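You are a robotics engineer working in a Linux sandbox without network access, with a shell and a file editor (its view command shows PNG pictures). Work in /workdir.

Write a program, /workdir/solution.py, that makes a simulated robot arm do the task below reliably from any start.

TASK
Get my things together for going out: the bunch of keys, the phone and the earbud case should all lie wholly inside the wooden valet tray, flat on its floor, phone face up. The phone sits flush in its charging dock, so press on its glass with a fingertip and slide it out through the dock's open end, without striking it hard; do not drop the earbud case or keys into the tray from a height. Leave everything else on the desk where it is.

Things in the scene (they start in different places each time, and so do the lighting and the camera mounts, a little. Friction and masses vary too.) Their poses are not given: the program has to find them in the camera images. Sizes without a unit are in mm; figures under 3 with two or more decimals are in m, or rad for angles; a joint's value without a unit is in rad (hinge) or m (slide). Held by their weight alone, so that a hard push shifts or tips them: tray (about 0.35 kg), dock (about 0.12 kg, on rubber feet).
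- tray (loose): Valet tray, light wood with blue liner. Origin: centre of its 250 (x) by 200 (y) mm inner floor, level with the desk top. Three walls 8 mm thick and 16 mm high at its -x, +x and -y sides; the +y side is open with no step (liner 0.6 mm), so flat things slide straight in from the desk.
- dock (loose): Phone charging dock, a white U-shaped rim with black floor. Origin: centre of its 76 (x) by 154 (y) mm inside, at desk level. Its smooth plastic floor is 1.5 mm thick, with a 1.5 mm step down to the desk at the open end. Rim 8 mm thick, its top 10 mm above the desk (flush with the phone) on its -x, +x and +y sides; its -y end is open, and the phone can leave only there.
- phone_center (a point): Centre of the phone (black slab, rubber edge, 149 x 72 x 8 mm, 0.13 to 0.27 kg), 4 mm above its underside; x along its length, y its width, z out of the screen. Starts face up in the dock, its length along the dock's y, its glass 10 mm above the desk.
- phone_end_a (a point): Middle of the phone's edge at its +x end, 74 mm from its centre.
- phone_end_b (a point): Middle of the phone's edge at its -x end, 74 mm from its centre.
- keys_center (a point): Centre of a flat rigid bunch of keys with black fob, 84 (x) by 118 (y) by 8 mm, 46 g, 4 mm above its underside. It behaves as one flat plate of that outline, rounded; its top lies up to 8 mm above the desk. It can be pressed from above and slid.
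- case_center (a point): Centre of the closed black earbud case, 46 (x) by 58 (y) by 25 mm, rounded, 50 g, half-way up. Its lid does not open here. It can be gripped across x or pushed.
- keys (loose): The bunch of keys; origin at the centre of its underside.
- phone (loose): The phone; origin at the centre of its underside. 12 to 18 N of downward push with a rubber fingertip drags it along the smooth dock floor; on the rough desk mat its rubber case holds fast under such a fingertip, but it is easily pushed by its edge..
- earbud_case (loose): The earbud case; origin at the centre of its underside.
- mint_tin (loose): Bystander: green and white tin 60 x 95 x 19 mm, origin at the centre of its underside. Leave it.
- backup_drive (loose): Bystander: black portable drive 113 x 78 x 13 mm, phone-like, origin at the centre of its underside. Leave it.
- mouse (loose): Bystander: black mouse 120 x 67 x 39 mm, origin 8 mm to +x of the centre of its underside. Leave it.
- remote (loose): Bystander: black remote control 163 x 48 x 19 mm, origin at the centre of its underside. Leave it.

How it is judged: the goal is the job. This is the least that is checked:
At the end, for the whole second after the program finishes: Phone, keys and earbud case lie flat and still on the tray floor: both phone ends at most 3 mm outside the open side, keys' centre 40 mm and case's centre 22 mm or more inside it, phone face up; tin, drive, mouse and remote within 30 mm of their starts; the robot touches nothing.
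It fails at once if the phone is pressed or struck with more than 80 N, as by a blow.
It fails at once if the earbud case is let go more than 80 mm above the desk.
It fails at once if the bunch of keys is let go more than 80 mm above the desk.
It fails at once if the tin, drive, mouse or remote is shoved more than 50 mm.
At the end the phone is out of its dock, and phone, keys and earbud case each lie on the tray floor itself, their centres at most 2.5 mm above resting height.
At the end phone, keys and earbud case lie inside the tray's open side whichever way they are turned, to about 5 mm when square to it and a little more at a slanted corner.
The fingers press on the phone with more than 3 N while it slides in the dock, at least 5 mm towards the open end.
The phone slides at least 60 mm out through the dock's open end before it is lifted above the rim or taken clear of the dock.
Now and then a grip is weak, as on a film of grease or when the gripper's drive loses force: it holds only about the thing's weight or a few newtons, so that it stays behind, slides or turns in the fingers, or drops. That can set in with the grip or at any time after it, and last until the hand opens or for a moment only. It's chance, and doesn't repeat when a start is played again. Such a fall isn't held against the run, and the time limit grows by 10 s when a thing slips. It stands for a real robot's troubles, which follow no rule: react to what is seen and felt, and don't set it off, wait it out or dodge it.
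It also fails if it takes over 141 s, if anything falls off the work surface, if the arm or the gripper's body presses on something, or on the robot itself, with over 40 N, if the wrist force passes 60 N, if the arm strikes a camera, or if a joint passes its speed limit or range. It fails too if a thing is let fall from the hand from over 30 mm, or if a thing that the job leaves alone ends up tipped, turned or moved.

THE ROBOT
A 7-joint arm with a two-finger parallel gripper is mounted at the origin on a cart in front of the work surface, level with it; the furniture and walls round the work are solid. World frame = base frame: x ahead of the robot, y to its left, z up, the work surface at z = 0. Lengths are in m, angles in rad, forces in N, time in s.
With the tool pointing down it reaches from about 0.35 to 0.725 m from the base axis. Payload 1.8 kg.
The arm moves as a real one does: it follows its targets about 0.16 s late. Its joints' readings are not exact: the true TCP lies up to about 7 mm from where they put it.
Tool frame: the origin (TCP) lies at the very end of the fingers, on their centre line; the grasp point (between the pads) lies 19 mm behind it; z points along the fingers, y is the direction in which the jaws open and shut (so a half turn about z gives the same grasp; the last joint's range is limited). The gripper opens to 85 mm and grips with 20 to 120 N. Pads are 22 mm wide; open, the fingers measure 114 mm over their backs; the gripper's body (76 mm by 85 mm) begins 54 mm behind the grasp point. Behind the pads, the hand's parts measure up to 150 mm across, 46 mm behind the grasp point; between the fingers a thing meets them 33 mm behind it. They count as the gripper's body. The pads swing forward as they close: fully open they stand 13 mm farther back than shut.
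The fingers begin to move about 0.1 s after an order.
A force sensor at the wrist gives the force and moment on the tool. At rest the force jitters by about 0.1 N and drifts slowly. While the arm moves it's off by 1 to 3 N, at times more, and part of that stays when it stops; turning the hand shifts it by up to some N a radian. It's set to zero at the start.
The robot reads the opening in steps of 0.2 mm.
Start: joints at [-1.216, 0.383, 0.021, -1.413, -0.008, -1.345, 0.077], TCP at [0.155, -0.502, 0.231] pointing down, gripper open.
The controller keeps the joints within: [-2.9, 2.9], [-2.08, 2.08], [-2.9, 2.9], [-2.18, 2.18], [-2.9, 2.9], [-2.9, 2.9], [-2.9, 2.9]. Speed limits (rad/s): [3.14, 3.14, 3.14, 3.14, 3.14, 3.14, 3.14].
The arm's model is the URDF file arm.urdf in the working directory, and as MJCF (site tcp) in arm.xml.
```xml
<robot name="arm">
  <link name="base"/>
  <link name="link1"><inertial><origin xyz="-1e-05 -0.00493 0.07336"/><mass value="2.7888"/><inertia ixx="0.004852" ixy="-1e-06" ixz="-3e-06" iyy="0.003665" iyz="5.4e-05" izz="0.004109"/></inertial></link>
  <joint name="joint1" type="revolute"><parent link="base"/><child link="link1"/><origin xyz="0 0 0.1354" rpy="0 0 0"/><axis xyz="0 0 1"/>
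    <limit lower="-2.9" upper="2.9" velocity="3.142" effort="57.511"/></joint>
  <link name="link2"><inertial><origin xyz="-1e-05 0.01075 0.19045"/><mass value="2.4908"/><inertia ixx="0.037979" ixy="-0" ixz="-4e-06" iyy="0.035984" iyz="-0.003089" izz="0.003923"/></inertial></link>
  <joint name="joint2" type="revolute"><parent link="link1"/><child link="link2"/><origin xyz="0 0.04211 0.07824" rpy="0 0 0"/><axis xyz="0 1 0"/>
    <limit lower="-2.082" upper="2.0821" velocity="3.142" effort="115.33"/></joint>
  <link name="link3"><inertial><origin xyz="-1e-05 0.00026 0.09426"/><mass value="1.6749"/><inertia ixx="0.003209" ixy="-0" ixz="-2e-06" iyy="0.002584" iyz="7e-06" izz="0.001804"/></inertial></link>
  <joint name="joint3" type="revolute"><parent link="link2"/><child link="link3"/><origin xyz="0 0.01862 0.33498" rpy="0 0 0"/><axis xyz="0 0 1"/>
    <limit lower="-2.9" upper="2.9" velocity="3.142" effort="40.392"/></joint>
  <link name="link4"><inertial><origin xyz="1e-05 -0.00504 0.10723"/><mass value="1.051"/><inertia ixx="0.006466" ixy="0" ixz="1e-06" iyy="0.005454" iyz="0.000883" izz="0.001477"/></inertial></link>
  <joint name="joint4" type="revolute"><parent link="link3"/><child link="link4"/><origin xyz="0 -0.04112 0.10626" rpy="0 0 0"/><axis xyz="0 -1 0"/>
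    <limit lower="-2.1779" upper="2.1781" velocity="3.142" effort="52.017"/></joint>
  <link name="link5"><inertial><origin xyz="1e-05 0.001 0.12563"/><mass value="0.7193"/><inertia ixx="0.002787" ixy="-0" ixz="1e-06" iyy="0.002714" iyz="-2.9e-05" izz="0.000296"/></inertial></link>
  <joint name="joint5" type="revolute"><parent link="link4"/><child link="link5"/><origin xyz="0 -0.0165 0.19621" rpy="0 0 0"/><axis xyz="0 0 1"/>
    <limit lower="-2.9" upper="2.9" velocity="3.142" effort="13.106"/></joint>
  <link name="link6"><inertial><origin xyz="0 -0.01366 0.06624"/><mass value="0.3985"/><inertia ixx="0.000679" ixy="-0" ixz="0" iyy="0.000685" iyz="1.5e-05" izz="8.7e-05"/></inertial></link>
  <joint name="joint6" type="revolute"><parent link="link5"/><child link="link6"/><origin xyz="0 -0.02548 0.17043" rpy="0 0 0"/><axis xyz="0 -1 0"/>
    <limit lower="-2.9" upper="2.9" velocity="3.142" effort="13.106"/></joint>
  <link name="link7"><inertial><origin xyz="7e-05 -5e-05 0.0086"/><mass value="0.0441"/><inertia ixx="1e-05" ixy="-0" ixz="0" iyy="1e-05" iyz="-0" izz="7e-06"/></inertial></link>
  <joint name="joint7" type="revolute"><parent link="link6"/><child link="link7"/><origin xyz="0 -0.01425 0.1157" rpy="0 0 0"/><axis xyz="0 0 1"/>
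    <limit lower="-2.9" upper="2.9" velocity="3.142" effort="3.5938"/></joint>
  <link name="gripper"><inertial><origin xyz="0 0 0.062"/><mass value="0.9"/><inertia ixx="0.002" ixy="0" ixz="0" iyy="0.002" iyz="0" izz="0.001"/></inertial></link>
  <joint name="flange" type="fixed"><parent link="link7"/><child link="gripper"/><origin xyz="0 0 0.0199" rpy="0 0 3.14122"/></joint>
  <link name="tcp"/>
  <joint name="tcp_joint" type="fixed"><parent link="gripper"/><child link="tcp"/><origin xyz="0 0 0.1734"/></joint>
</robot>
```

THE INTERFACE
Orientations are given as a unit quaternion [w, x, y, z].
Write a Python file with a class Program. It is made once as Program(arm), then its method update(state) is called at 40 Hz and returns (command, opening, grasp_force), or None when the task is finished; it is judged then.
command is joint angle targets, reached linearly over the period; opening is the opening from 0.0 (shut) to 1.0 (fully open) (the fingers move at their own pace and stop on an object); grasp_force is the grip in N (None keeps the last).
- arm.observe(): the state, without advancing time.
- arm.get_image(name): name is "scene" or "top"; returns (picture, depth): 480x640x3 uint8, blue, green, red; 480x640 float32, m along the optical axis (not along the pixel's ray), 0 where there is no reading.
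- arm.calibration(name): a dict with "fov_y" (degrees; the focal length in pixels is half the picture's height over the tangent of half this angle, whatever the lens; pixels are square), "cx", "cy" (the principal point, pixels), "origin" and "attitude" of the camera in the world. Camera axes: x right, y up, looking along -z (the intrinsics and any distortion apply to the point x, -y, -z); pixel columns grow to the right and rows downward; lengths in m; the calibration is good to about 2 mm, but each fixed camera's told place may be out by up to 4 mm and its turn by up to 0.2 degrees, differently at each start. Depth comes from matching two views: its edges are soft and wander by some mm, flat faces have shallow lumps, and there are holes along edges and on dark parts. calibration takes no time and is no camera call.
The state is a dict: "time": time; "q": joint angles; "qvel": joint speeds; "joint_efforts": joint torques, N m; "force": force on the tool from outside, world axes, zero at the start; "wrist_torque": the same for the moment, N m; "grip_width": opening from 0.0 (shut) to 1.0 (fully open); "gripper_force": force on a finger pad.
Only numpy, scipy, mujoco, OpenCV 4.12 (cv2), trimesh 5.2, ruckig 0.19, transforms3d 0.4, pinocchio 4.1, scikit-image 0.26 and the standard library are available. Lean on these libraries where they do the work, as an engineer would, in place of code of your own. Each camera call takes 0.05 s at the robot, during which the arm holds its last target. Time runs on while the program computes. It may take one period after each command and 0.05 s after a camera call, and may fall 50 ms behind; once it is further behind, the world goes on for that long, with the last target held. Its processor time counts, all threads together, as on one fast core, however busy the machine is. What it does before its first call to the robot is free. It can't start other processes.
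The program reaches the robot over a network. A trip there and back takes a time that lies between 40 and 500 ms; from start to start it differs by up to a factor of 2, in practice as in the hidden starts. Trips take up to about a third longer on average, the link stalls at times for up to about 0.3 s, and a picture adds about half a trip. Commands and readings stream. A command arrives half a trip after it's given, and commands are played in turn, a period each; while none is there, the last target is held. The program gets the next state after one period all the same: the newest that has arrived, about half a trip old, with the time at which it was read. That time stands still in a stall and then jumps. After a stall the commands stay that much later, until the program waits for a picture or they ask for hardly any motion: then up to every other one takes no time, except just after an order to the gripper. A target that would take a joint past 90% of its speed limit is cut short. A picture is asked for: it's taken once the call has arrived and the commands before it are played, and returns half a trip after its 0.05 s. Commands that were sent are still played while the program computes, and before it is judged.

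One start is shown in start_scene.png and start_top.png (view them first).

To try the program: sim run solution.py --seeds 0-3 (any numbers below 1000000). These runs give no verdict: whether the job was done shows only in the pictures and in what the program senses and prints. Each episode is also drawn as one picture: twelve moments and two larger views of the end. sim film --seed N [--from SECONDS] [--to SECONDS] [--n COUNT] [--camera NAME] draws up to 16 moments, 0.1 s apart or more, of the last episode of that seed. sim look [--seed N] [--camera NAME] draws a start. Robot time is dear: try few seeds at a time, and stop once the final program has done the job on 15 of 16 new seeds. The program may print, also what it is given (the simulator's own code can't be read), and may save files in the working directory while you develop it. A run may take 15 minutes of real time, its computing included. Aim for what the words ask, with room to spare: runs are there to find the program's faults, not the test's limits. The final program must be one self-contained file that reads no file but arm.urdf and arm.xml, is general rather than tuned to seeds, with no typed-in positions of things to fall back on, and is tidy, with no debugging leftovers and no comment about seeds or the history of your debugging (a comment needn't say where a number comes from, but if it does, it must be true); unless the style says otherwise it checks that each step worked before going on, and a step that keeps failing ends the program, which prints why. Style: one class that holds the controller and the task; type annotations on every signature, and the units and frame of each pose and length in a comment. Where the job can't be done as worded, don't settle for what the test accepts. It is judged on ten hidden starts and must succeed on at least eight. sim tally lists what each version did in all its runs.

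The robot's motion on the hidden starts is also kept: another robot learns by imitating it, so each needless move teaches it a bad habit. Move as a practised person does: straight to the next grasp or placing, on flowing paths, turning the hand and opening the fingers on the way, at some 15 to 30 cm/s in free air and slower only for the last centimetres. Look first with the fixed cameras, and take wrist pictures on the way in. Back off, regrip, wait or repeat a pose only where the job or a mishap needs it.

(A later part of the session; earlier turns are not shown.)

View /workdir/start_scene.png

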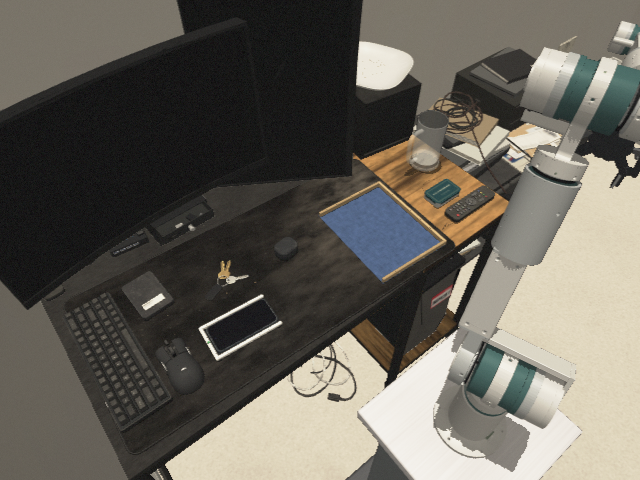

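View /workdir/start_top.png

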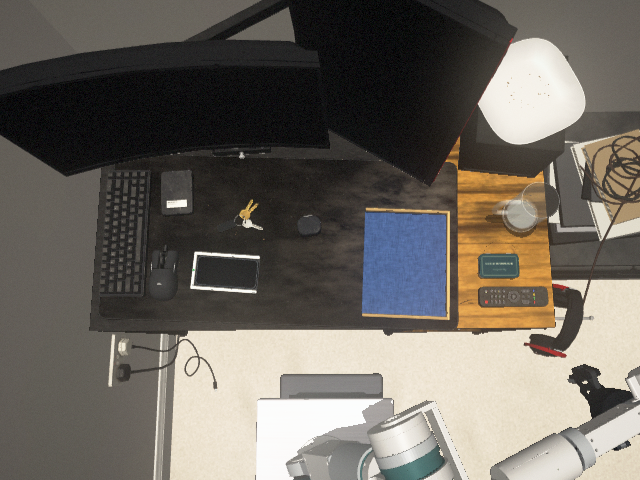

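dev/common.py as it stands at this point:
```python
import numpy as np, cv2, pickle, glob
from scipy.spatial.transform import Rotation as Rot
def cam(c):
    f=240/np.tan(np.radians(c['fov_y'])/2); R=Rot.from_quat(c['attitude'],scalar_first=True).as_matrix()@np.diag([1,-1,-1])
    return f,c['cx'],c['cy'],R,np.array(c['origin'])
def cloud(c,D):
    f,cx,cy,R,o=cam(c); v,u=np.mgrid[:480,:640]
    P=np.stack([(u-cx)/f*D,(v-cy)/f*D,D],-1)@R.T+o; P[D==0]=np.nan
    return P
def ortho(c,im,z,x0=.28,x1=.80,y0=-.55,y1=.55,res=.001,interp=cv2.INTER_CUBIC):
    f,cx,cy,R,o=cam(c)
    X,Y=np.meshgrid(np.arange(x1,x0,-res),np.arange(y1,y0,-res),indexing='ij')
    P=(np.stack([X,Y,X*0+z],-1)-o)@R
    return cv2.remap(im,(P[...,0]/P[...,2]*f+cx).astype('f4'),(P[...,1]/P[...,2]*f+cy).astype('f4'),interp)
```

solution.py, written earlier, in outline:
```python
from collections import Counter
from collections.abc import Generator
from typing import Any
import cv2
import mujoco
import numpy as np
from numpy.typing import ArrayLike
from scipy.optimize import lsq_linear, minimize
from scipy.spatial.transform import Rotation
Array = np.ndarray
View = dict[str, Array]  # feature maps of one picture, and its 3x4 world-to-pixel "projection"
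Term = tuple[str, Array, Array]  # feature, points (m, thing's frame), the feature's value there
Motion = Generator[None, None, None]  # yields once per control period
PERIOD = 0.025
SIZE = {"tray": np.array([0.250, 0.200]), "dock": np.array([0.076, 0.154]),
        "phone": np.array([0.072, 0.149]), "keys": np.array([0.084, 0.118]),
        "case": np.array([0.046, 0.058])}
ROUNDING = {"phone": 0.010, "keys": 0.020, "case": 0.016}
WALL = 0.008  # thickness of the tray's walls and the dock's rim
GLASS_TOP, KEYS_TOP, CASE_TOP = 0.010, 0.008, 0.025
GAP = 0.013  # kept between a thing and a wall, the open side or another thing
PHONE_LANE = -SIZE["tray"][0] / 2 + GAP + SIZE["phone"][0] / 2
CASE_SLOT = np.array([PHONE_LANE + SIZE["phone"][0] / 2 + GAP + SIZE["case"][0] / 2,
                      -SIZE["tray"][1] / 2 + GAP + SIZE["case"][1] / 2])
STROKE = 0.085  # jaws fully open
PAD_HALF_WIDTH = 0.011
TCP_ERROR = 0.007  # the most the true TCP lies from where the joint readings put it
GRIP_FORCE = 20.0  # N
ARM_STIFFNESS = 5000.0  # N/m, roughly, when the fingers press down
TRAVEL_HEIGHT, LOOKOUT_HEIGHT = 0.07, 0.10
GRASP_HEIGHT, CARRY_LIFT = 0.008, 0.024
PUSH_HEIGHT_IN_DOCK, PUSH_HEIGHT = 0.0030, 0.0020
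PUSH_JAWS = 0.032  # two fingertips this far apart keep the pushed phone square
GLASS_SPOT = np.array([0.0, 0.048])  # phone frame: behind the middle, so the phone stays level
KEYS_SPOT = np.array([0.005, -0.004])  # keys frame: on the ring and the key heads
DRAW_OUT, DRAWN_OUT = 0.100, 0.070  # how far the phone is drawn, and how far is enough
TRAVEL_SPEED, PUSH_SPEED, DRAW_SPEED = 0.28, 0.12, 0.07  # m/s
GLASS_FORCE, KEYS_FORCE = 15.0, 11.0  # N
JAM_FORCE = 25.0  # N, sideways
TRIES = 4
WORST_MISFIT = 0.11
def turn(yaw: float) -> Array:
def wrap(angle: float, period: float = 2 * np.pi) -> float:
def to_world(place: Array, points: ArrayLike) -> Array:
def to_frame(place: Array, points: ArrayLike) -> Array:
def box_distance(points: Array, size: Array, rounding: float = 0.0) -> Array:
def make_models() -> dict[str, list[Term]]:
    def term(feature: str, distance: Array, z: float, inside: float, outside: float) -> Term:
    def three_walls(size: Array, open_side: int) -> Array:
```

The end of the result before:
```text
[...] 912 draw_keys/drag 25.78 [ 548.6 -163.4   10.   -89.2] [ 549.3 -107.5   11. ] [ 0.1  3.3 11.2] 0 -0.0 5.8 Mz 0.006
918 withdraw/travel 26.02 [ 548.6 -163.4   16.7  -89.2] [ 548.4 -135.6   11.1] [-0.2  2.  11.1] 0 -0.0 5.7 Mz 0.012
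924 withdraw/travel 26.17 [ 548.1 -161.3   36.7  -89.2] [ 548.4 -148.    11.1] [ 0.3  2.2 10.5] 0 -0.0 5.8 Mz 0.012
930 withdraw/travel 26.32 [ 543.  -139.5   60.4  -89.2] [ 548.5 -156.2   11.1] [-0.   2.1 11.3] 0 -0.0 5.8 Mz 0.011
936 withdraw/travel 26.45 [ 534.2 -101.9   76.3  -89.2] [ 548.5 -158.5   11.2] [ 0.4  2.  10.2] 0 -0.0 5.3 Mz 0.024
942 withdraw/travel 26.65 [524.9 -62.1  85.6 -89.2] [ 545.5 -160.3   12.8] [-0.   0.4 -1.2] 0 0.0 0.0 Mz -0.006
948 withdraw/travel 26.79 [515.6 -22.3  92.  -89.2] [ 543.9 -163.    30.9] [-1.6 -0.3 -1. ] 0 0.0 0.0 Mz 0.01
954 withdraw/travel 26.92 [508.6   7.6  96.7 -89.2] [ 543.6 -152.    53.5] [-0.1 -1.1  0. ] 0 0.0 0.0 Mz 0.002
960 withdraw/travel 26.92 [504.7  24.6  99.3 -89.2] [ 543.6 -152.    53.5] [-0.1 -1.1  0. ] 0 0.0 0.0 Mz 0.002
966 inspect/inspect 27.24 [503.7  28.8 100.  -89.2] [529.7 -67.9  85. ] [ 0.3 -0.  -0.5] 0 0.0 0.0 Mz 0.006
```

```bash
cd /workdir; sim film --seed 0 --from 13.2 --to 19.2 --n 16 --camera scene; cat > dev/pv.py <<'E'
import sys; from common import *
log,pics,first,sh=pickle.load(open(sys.argv[1],'rb'))
o=[(255*(ortho(p[2],p[1][0],.008,x0=.33,x1=.68,y0=-.32,y1=.38,res=.0008)/255)**.6).astype('u1') for p in pics if p[0]=='top']
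if len(o)%2: o.append(o[0]*0)
cv2.imwrite('/tmp/m.png',np.vstack([np.hstack(o[i:i+2]) for i in range(0,len(o),2)]))
E
python dev/pv.py data/run_476_181.pkl
```

View /tmp/m.png

```text
picture: /workdir/pics/part_0_0.png
```

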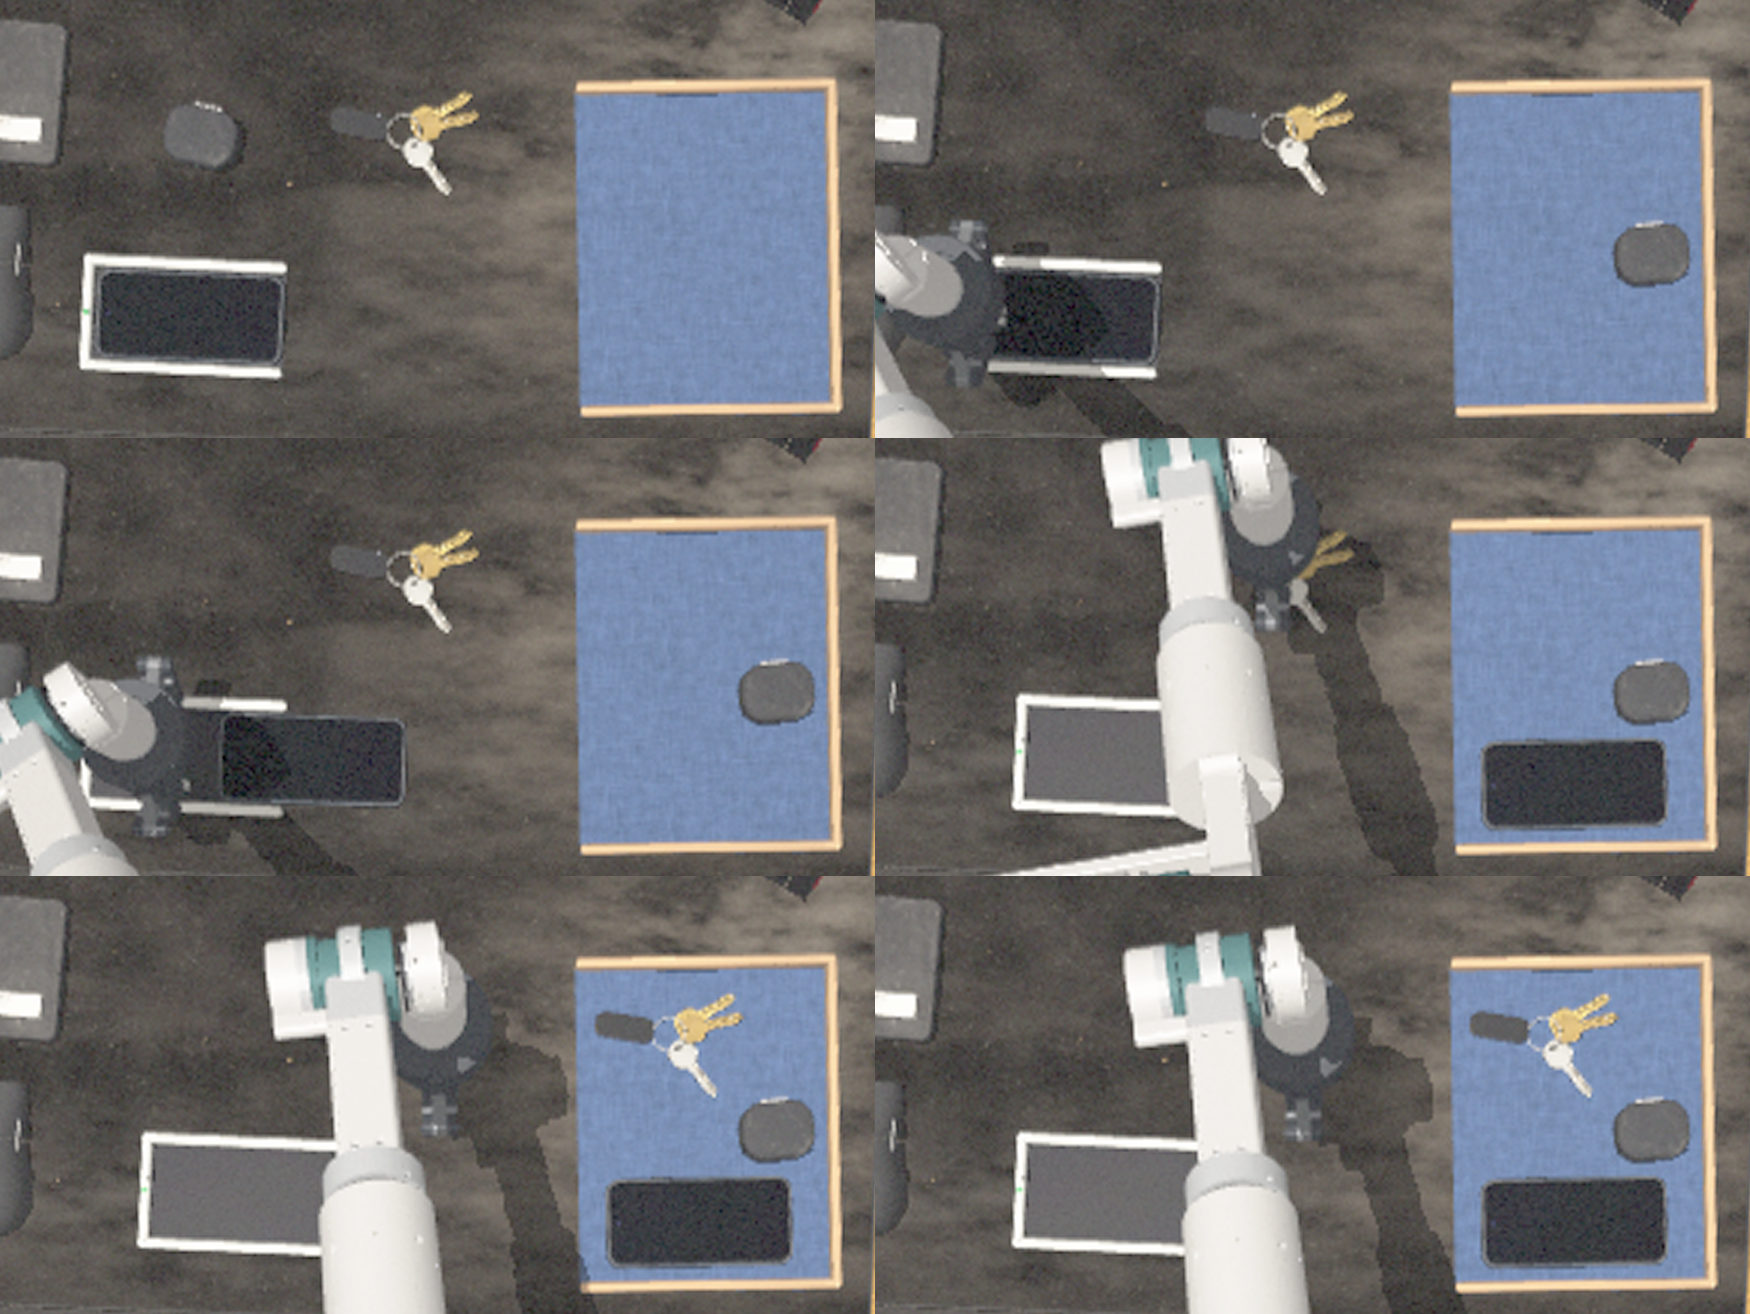

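```bash
cd /workdir; cat > dev/pd.py <<'E'
import sys; sys.path.insert(0,'.'); from common import *; import solution as S
np.set_printoptions(precision=1,suppress=True,linewidth=200)
log,pics,first,sh=pickle.load(open(sys.argv[1],'rb')); D=first['dock']; out=[]
for k in (0,3):
    c,im,cal,st=pics[k]; cal=dict(cal); cal['origin']=cal['origin']+sh[c]; v=S.make_view(*im,cal); v['g']=im[0].astype('f4').mean(2)
    X,Y=np.meshgrid(np.arange(.06,-.06,-.0002),np.arange(.1,-.19,-.0002),indexing='ij')
    g=S.sample(v,'g',np.dstack([S.to_world(D,np.dstack([X,Y])),X*0+.0095])); o=cv2.cvtColor(np.clip(g*2.2,0,255).astype('u1'),cv2.COLOR_GRAY2BGR)
    for x in (.038,-.038,.036,-.036): o[int((.06-x)/.0002),::6]=(0,0,255) if abs(x)>.037 else (0,255,0)
    out.append(o)
cv2.imwrite('/tmp/m.png',np.vstack(out))
for i,(tag,st,c,m,j,t) in enumerate(log):
    if ('undock' in tag and i%6==0) or (tag=='push_phone' and i%2==0 and S.to_frame(D,m[:2])[1]>-.13): print(i,tag,S.to_frame(D,c[:2])*1000,S.to_frame(D,m[:2])*1000,round(m[2]*1000,1),round((m[3]-D[2])*57.3+90,1),(st['force']-t)[:2]@S.turn(D[2]),round(st['force'][2]-t[2],1),round(st['gripper_force'],2),st['wrist_torque']*100)
E
python dev/pd.py data/run_476_181.pkl
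```

View /tmp/m.png

```bash
cd /workdir; sim film --seed 0 --from 16.8 --to 18.3 --n 16 --camera scene
```

```text
396 undock_phone/press [ 0. 48.] [ 0.2 48.8] 17.6 -0.1 [0.7 0.2] -0.1 0.0 [ 0.8 -6.9  0.7]
402 undock_phone/press [ 0. 48.] [ 0.  48.5] 17.2 -0.0 [0.2 0.2] -0.0 0.0 [ 0.2 -5.8 -0.9]
408 undock_phone/press [ 0. 48.] [-0.1 48.3] 17.1 0.0 [0.1 0.1] 0.2 0.0 [ 0.  -4.3 -0.1]
414 undock_phone/press [ 0. 48.] [-0.1 48.3] 16.1 0.0 [-0.3  0.7] 0.1 0.0 [-1.4 -5.6  0.3]
420 undock_phone/press [ 0. 48.] [-0.2 48.2] 15.1 0.0 [0.3 0.5] 0.2 0.0 [-0.1 -6.4  0.8]
426 undock_phone/press [ 0. 48.] [-0.  48.1] 14.6 0.0 [0.1 0.4] 0.1 0.0 [ 0.8 -7.   2.1]
432 undock_phone/press [ 0. 48.] [ 0. 48.] 13.9 -0.0 [-0.   0.5] 1.9 0.68 [-0.3  0.1  0.2]
438 undock_phone/drag [-0.  47.7] [ 0.  48.1] 13.8 0.0 [-0.1  0.7] 5.3 2.5 [ 8.1 -0.3 -1.2]
444 undock_phone/drag [-0.  44.2] [ 0. 48.] 13.8 0.0 [-0.6  1. ] 9.1 4.33 [10.9  8.5 -1.1]
450 undock_phone/drag [-0.  35.1] [ 0. 48.] 13.8 0.0 [-1.2  0.5] 10.9 5.32 [ 4.3 21.   0.1]
456 undock_phone/drag [ 0.  24.6] [ 0. 48.] 13.7 0.0 [-2.   0.8] 14.4 6.96 [ 7.6 35.7 -0.7]
462 undock_phone/drag [ 0.  14.1] [ 0. 48.] 13.6 -0.0 [-3.  2.] 20.0 9.86 [31.4 50.2  0.1]
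468 undock_phone/drag [0.  3.6] [ 0.7 46.7] 13.6 -0.2 [-2.2  6.7] 17.4 8.44 [105.7  26.9  -4.5]
474 undock_phone/drag [ 0.  -6.9] [ 2.2 36.6] 13.6 -0.2 [-1.5  5.6] 16.4 7.95 [106.4  13.6  -4.9]
480 undock_phone/drag [ -0.  -17.4] [ 2.2 28.5] 13.6 -0.2 [-2.1  5.6] 16.7 8.2 [107.   19.8  -4.9]
486 undock_phone/drag [  0.  -27.9] [ 2.1 15.1] 13.6 -0.2 [-1.2  6. ] 16.5 8.2 [108.5  24.1  -6.5]
492 undock_phone/drag [  0.  -38.4] [2.1 4.5] 13.5 -0.3 [-1.9  6.2] 16.9 8.29 [110.8  24.6  -7.8]
498 undock_phone/drag [  0.  -47.8] [ 2. -3.] 13.5 -0.3 [-1.7  6.4] 17.3 8.38 [113.3  27.6  -7.5]
504 undock_phone/drag [  0.  -51.6] [  1.6 -15. ] 13.5 -0.3 [-2.4  6.4] 17.7 8.62 [123.   32.2  -4.4]
510 undock_phone/drag [  0. -52.] [  1.3 -25.8] 13.4 -0.4 [-2.3  7.8] 18.9 8.89 [130.2  42.1  -4.6]
544 push_phone [0.  3.4] [-1.1  4.6] 19.8 0.1 [0.5 0.2] 0.4 0.0 [-0.4 -6.5  1.7]
546 push_phone [0.  3.1] [-0.6  4.1] 19.5 0.1 [0.3 0.3] -0.0 0.0 [-0.3 -5.6  1.7]
548 push_phone [0.  2.7] [0.1 3.3] 19.1 -0.1 [0.2 0.1] 0.3 0.0 [-0.3 -4.8  0.1]
550 push_phone [-0.   1.9] [0.2 3.2] 19.0 -0.1 [0.1 0.1] 0.4 0.0 [-0.5 -4.5  0.7]
552 push_phone [0. 1.] [0.3 3.1] 19.0 -0.1 [-0.   0.2] 0.5 0.0 [-0.3 -5.8 -1. ]
554 push_phone [ 0.  -0.2] [0.3 3.1] 18.9 -0.1 [-0.2  0.2] 0.5 0.0 [ 0.2 -5.8  0. ]
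556 push_phone [ 0.  -2.2] [0.3 3.1] 18.9 -0.1 [-0.3  0.2] 0.3 0.0 [-0.7 -5.2 -0.6]
558 push_phone [ 0.  -4.7] [0.4 3.1] 18.8 -0.1 [0.1 0.4] 0.3 0.0 [-1.1 -5.3  0.3]
560 push_phone [ 0.  -7.2] [0.6 3.2] 18.5 -0.1 [-0.1  0.5] 0.4 0.0 [ 0.8 -7.2  0.5]
562 push_phone [ 0.  -9.7] [0.8 3.4] 18.0 -0.1 [-0.   0.1] 0.4 0.0 [ 1.4 -4.5 -0.7]
564 push_phone [  0.  -12.2] [1.1 3.6] 17.5 -0.1 [-0.   0.3] 0.5 0.0 [-0.1 -5.5  0.6]
566 push_phone [  0.  -14.7] [1.5 3.8] 17.0 -0.1 [-0.5  0.4] 0.4 0.0 [-0.1 -5.5 -0.4]
568 push_phone [  0.  -17.4] [2.  4.2] 16.0 0.0 [0.5 1.3] 0.7 0.0 [  1.6 -11.3   0.2]
570 push_phone [  0.  -20.3] [2.1 4.2] 15.2 0.1 [0.2 0.9] 0.7 0.0 [ 1.7 -9.4 -0.1]
572 push_phone [  0.  -23.4] [1.3 3.8] 13.1 0.1 [0.3 0.8] 0.7 0.0 [-1.1 -5.4  0.7]
574 push_phone [  0.  -26.6] [0.4 2.9] 11.1 0.2 [ 0.6 -0. ] 0.5 0.0 [-0.2 -7.2 -0.6]
576 push_phone [  0.  -30.1] [-0.1  2.5] 10.2 0.1 [0.7 0.9] 0.4 0.0 [ 5.1 -4.5 -0.8]
578 push_phone [  0.  -33.8] [-0.1 -0.2] 8.9 0.2 [ 0.7 -0.4] -0.2 0.0 [-1.5 -3.7  0.5]
580 push_phone [  0.  -37.8] [-0.2 -6.9] 6.6 0.1 [ 0.4 -0.2] 0.7 0.0 [-0.5 -5.6  1.2]
582 push_phone [  0. -42.] [-0.2 -8.3] 6.1 0.1 [ 0.6 -0.2] 0.9 0.0 [-2.  -6.6  0.1]
584 push_phone [  0.  -46.5] [ -0.5 -10.9] 5.2 0.1 [-0.2  0.7] 1.2 0.0 [ 0.7 -6.5 -0.7]
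586 push_phone [  0.  -51.3] [ -0.7 -13.2] 5.0 0.0 [-0.2  0.6] 0.6 0.0 [-0.3 -3.2 -0.8]
588 push_phone [  0.  -56.4] [ -0.5 -15.5] 5.1 0.0 [0.3 0.1] -0.3 0.0 [ 0.5 -5.3  0.9]
590 push_phone [  0.  -61.9] [ -0.5 -17.6] 5.3 0.1 [0.2 1.4] -0.4 0.47 [23.4 -9.1  1.9]
592 push_phone [  0.  -67.7] [ -0.9 -21.3] 5.6 0.3 [-0.1  2. ] -1.1 0.51 [24.3 -5.3 -0.5]
594 push_phone [  0.1 -73.7] [ -0.7 -24.5] 5.8 0.3 [-0.1  0.7] -1.3 0.43 [14.4 -3.6  0.8]
596 push_phone [  0.2 -79.7] [ -0.5 -28.1] 6.1 0.3 [-0.4  1.3] -1.4 0.39 [15.1 -5.3  0.6]
598 push_phone [  0.3 -85.7] [ -0.4 -33.5] 6.4 0.3 [-0.   1.8] -0.8 0.41 [17.4 -5.1 -0.2]
600 push_phone [  0.3 -91.7] [ -0.2 -37.7] 6.5 0.3 [0.1 2.1] -1.7 0.4 [18.  -4.5  0.4]
602 push_phone [  0.4 -97.7] [ -0.1 -42. ] 6.6 0.2 [0.  1.8] -1.7 0.4 [16.4 -6.   1.4]
604 push_phone [   0.4 -103.7] [ -0.1 -46.5] 6.7 0.2 [0.2 2.1] -1.2 0.41 [16.5 -5.7 -0.2]
606 push_phone [   0.4 -109.7] [ -0.1 -48.9] 6.8 0.1 [-0.8  2.3] -0.7 0.41 [18.2 -4.8 -0.3]
608 push_phone [   0.4 -115.7] [ -0.  -50.6] 6.8 0.1 [-0.9  1.7] -0.7 0.41 [18.3 -6.   0.3]
610 push_phone [   0.4 -121.7] [  0.  -55.7] 6.8 0.1 [-0.8  1. ] -0.6 0.4 [16.4 -4.4  1.1]
612 push_phone [   0.3 -127.7] [  0.1 -65.9] 6.9 0.0 [0.4 1.7] -0.3 0.4 [16.7 -3.7  2. ]
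614 push_phone [   0.3 -133.7] [  0.3 -73.7] 6.9 -0.0 [0.3 2.2] -0.9 0.39 [15.  -5.9 -0.3]
616 push_phone [   0.2 -139.7] [  0.3 -79.6] 6.8 -0.1 [-0.3  2.8] 0.5 0.39 [15.9 -5.8  1.8]
618 push_phone [   0.1 -145.7] [  0.4 -83.6] 6.8 -0.1 [-1.3  2.1] -0.2 0.43 [14.6 -6.2 -0.2]
620 push_phone [  -0.1 -151.7] [  0.5 -86.5] 6.8 -0.2 [-0.6  1.8] -0.6 0.47 [16.8 -6.   0.4]
622 push_phone [  -0.2 -157.7] [  0.6 -92.4] 6.7 -0.2 [-0.4  1.6] 0.3 0.55 [21.  -4.7  1.5]
624 push_phone [  -0.4 -163.7] [   0.8 -102.2] 6.4 -0.3 [-1.5  1.3] 1.0 0.63 [22.7 -4.3  0.9]
626 push_phone [  -0.6 -169.7] [   0.8 -108.4] 6.3 -0.4 [-0.8 -0.3] 0.1 0.33 [13.1 -3.8  1.6]
628 push_phone [  -0.8 -175.7] [   0.9 -115. ] 6.2 -0.4 [-1.  -0.5] -0.4 0.26 [ 7.8 -6.9 -0.9]
630 push_phone [  -1.  -181.7] [   0.8 -122.2] 6.1 -0.5 [1.  0.5] 1.0 0.26 [ 7.9 -9.   1.1]
632 push_phone [  -1.2 -187.7] [   0.7 -127.7] 6.0 -0.5 [0.5 0.8] 1.5 0.25 [ 8.3 -6.8  0.5]
```

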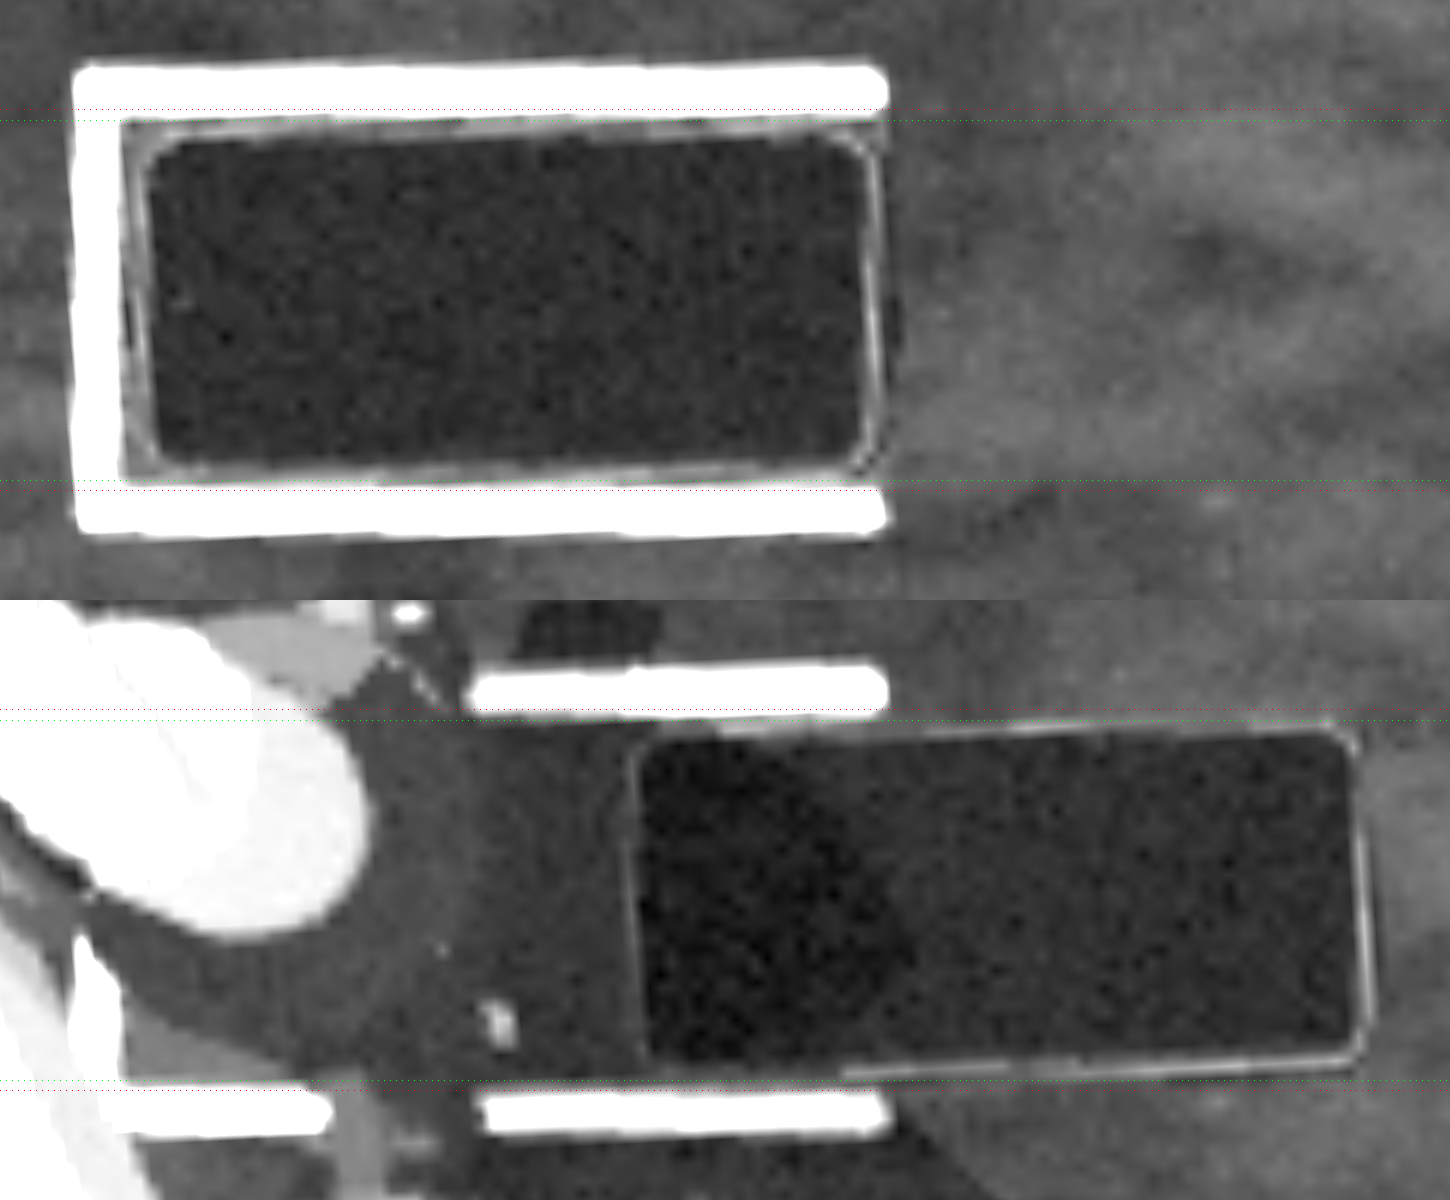

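```text
picture: /workdir/pics/part_1_0.png
```

View /workdir/pics/part_1_0.png

```bash
cd /workdir; sim film --seed 0 --from 16.9 --to 18.4 --n 16 --camera top; python -c "
import cv2;print(cv2.imread('pics/part_1_0.png').shape)"
```

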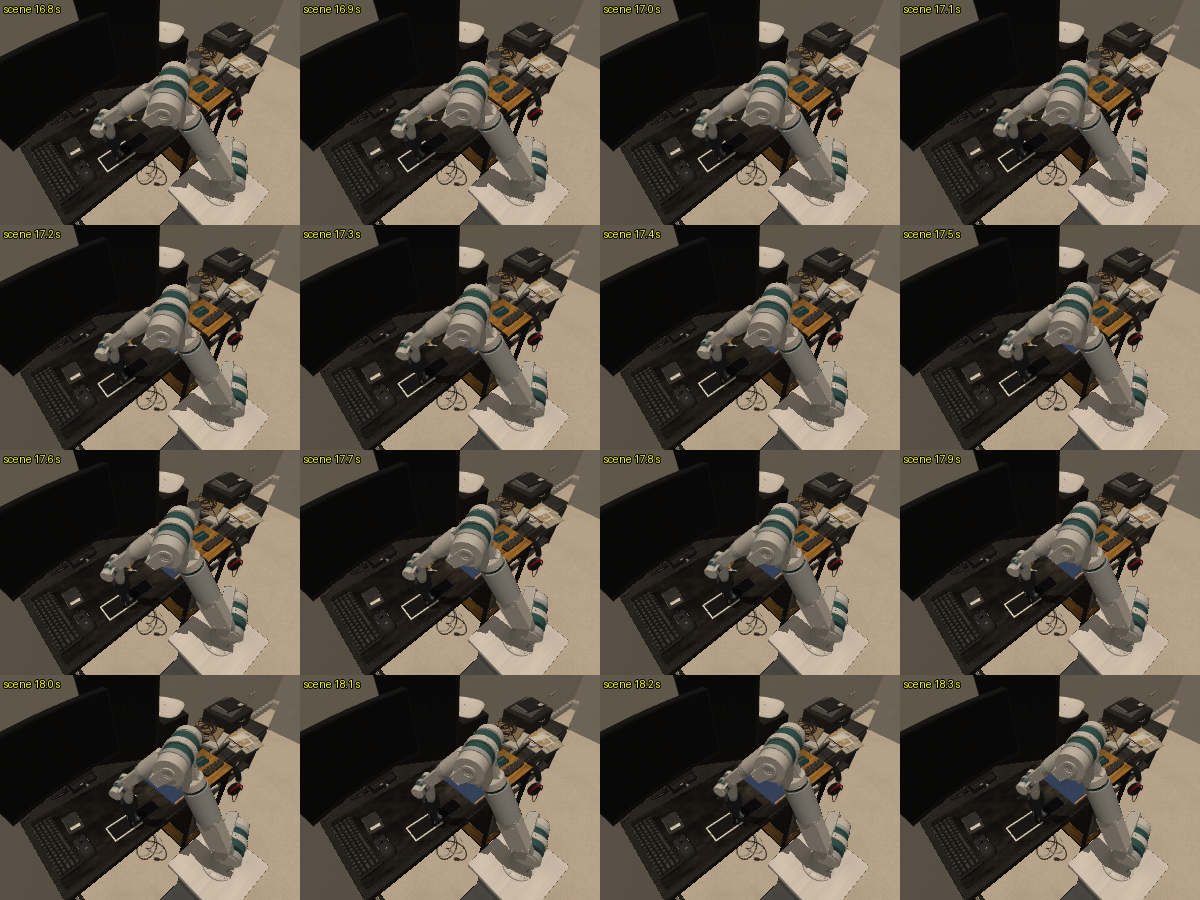

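```text
picture: /workdir/pics/part_2_0.png
(900, 1200, 3)
```

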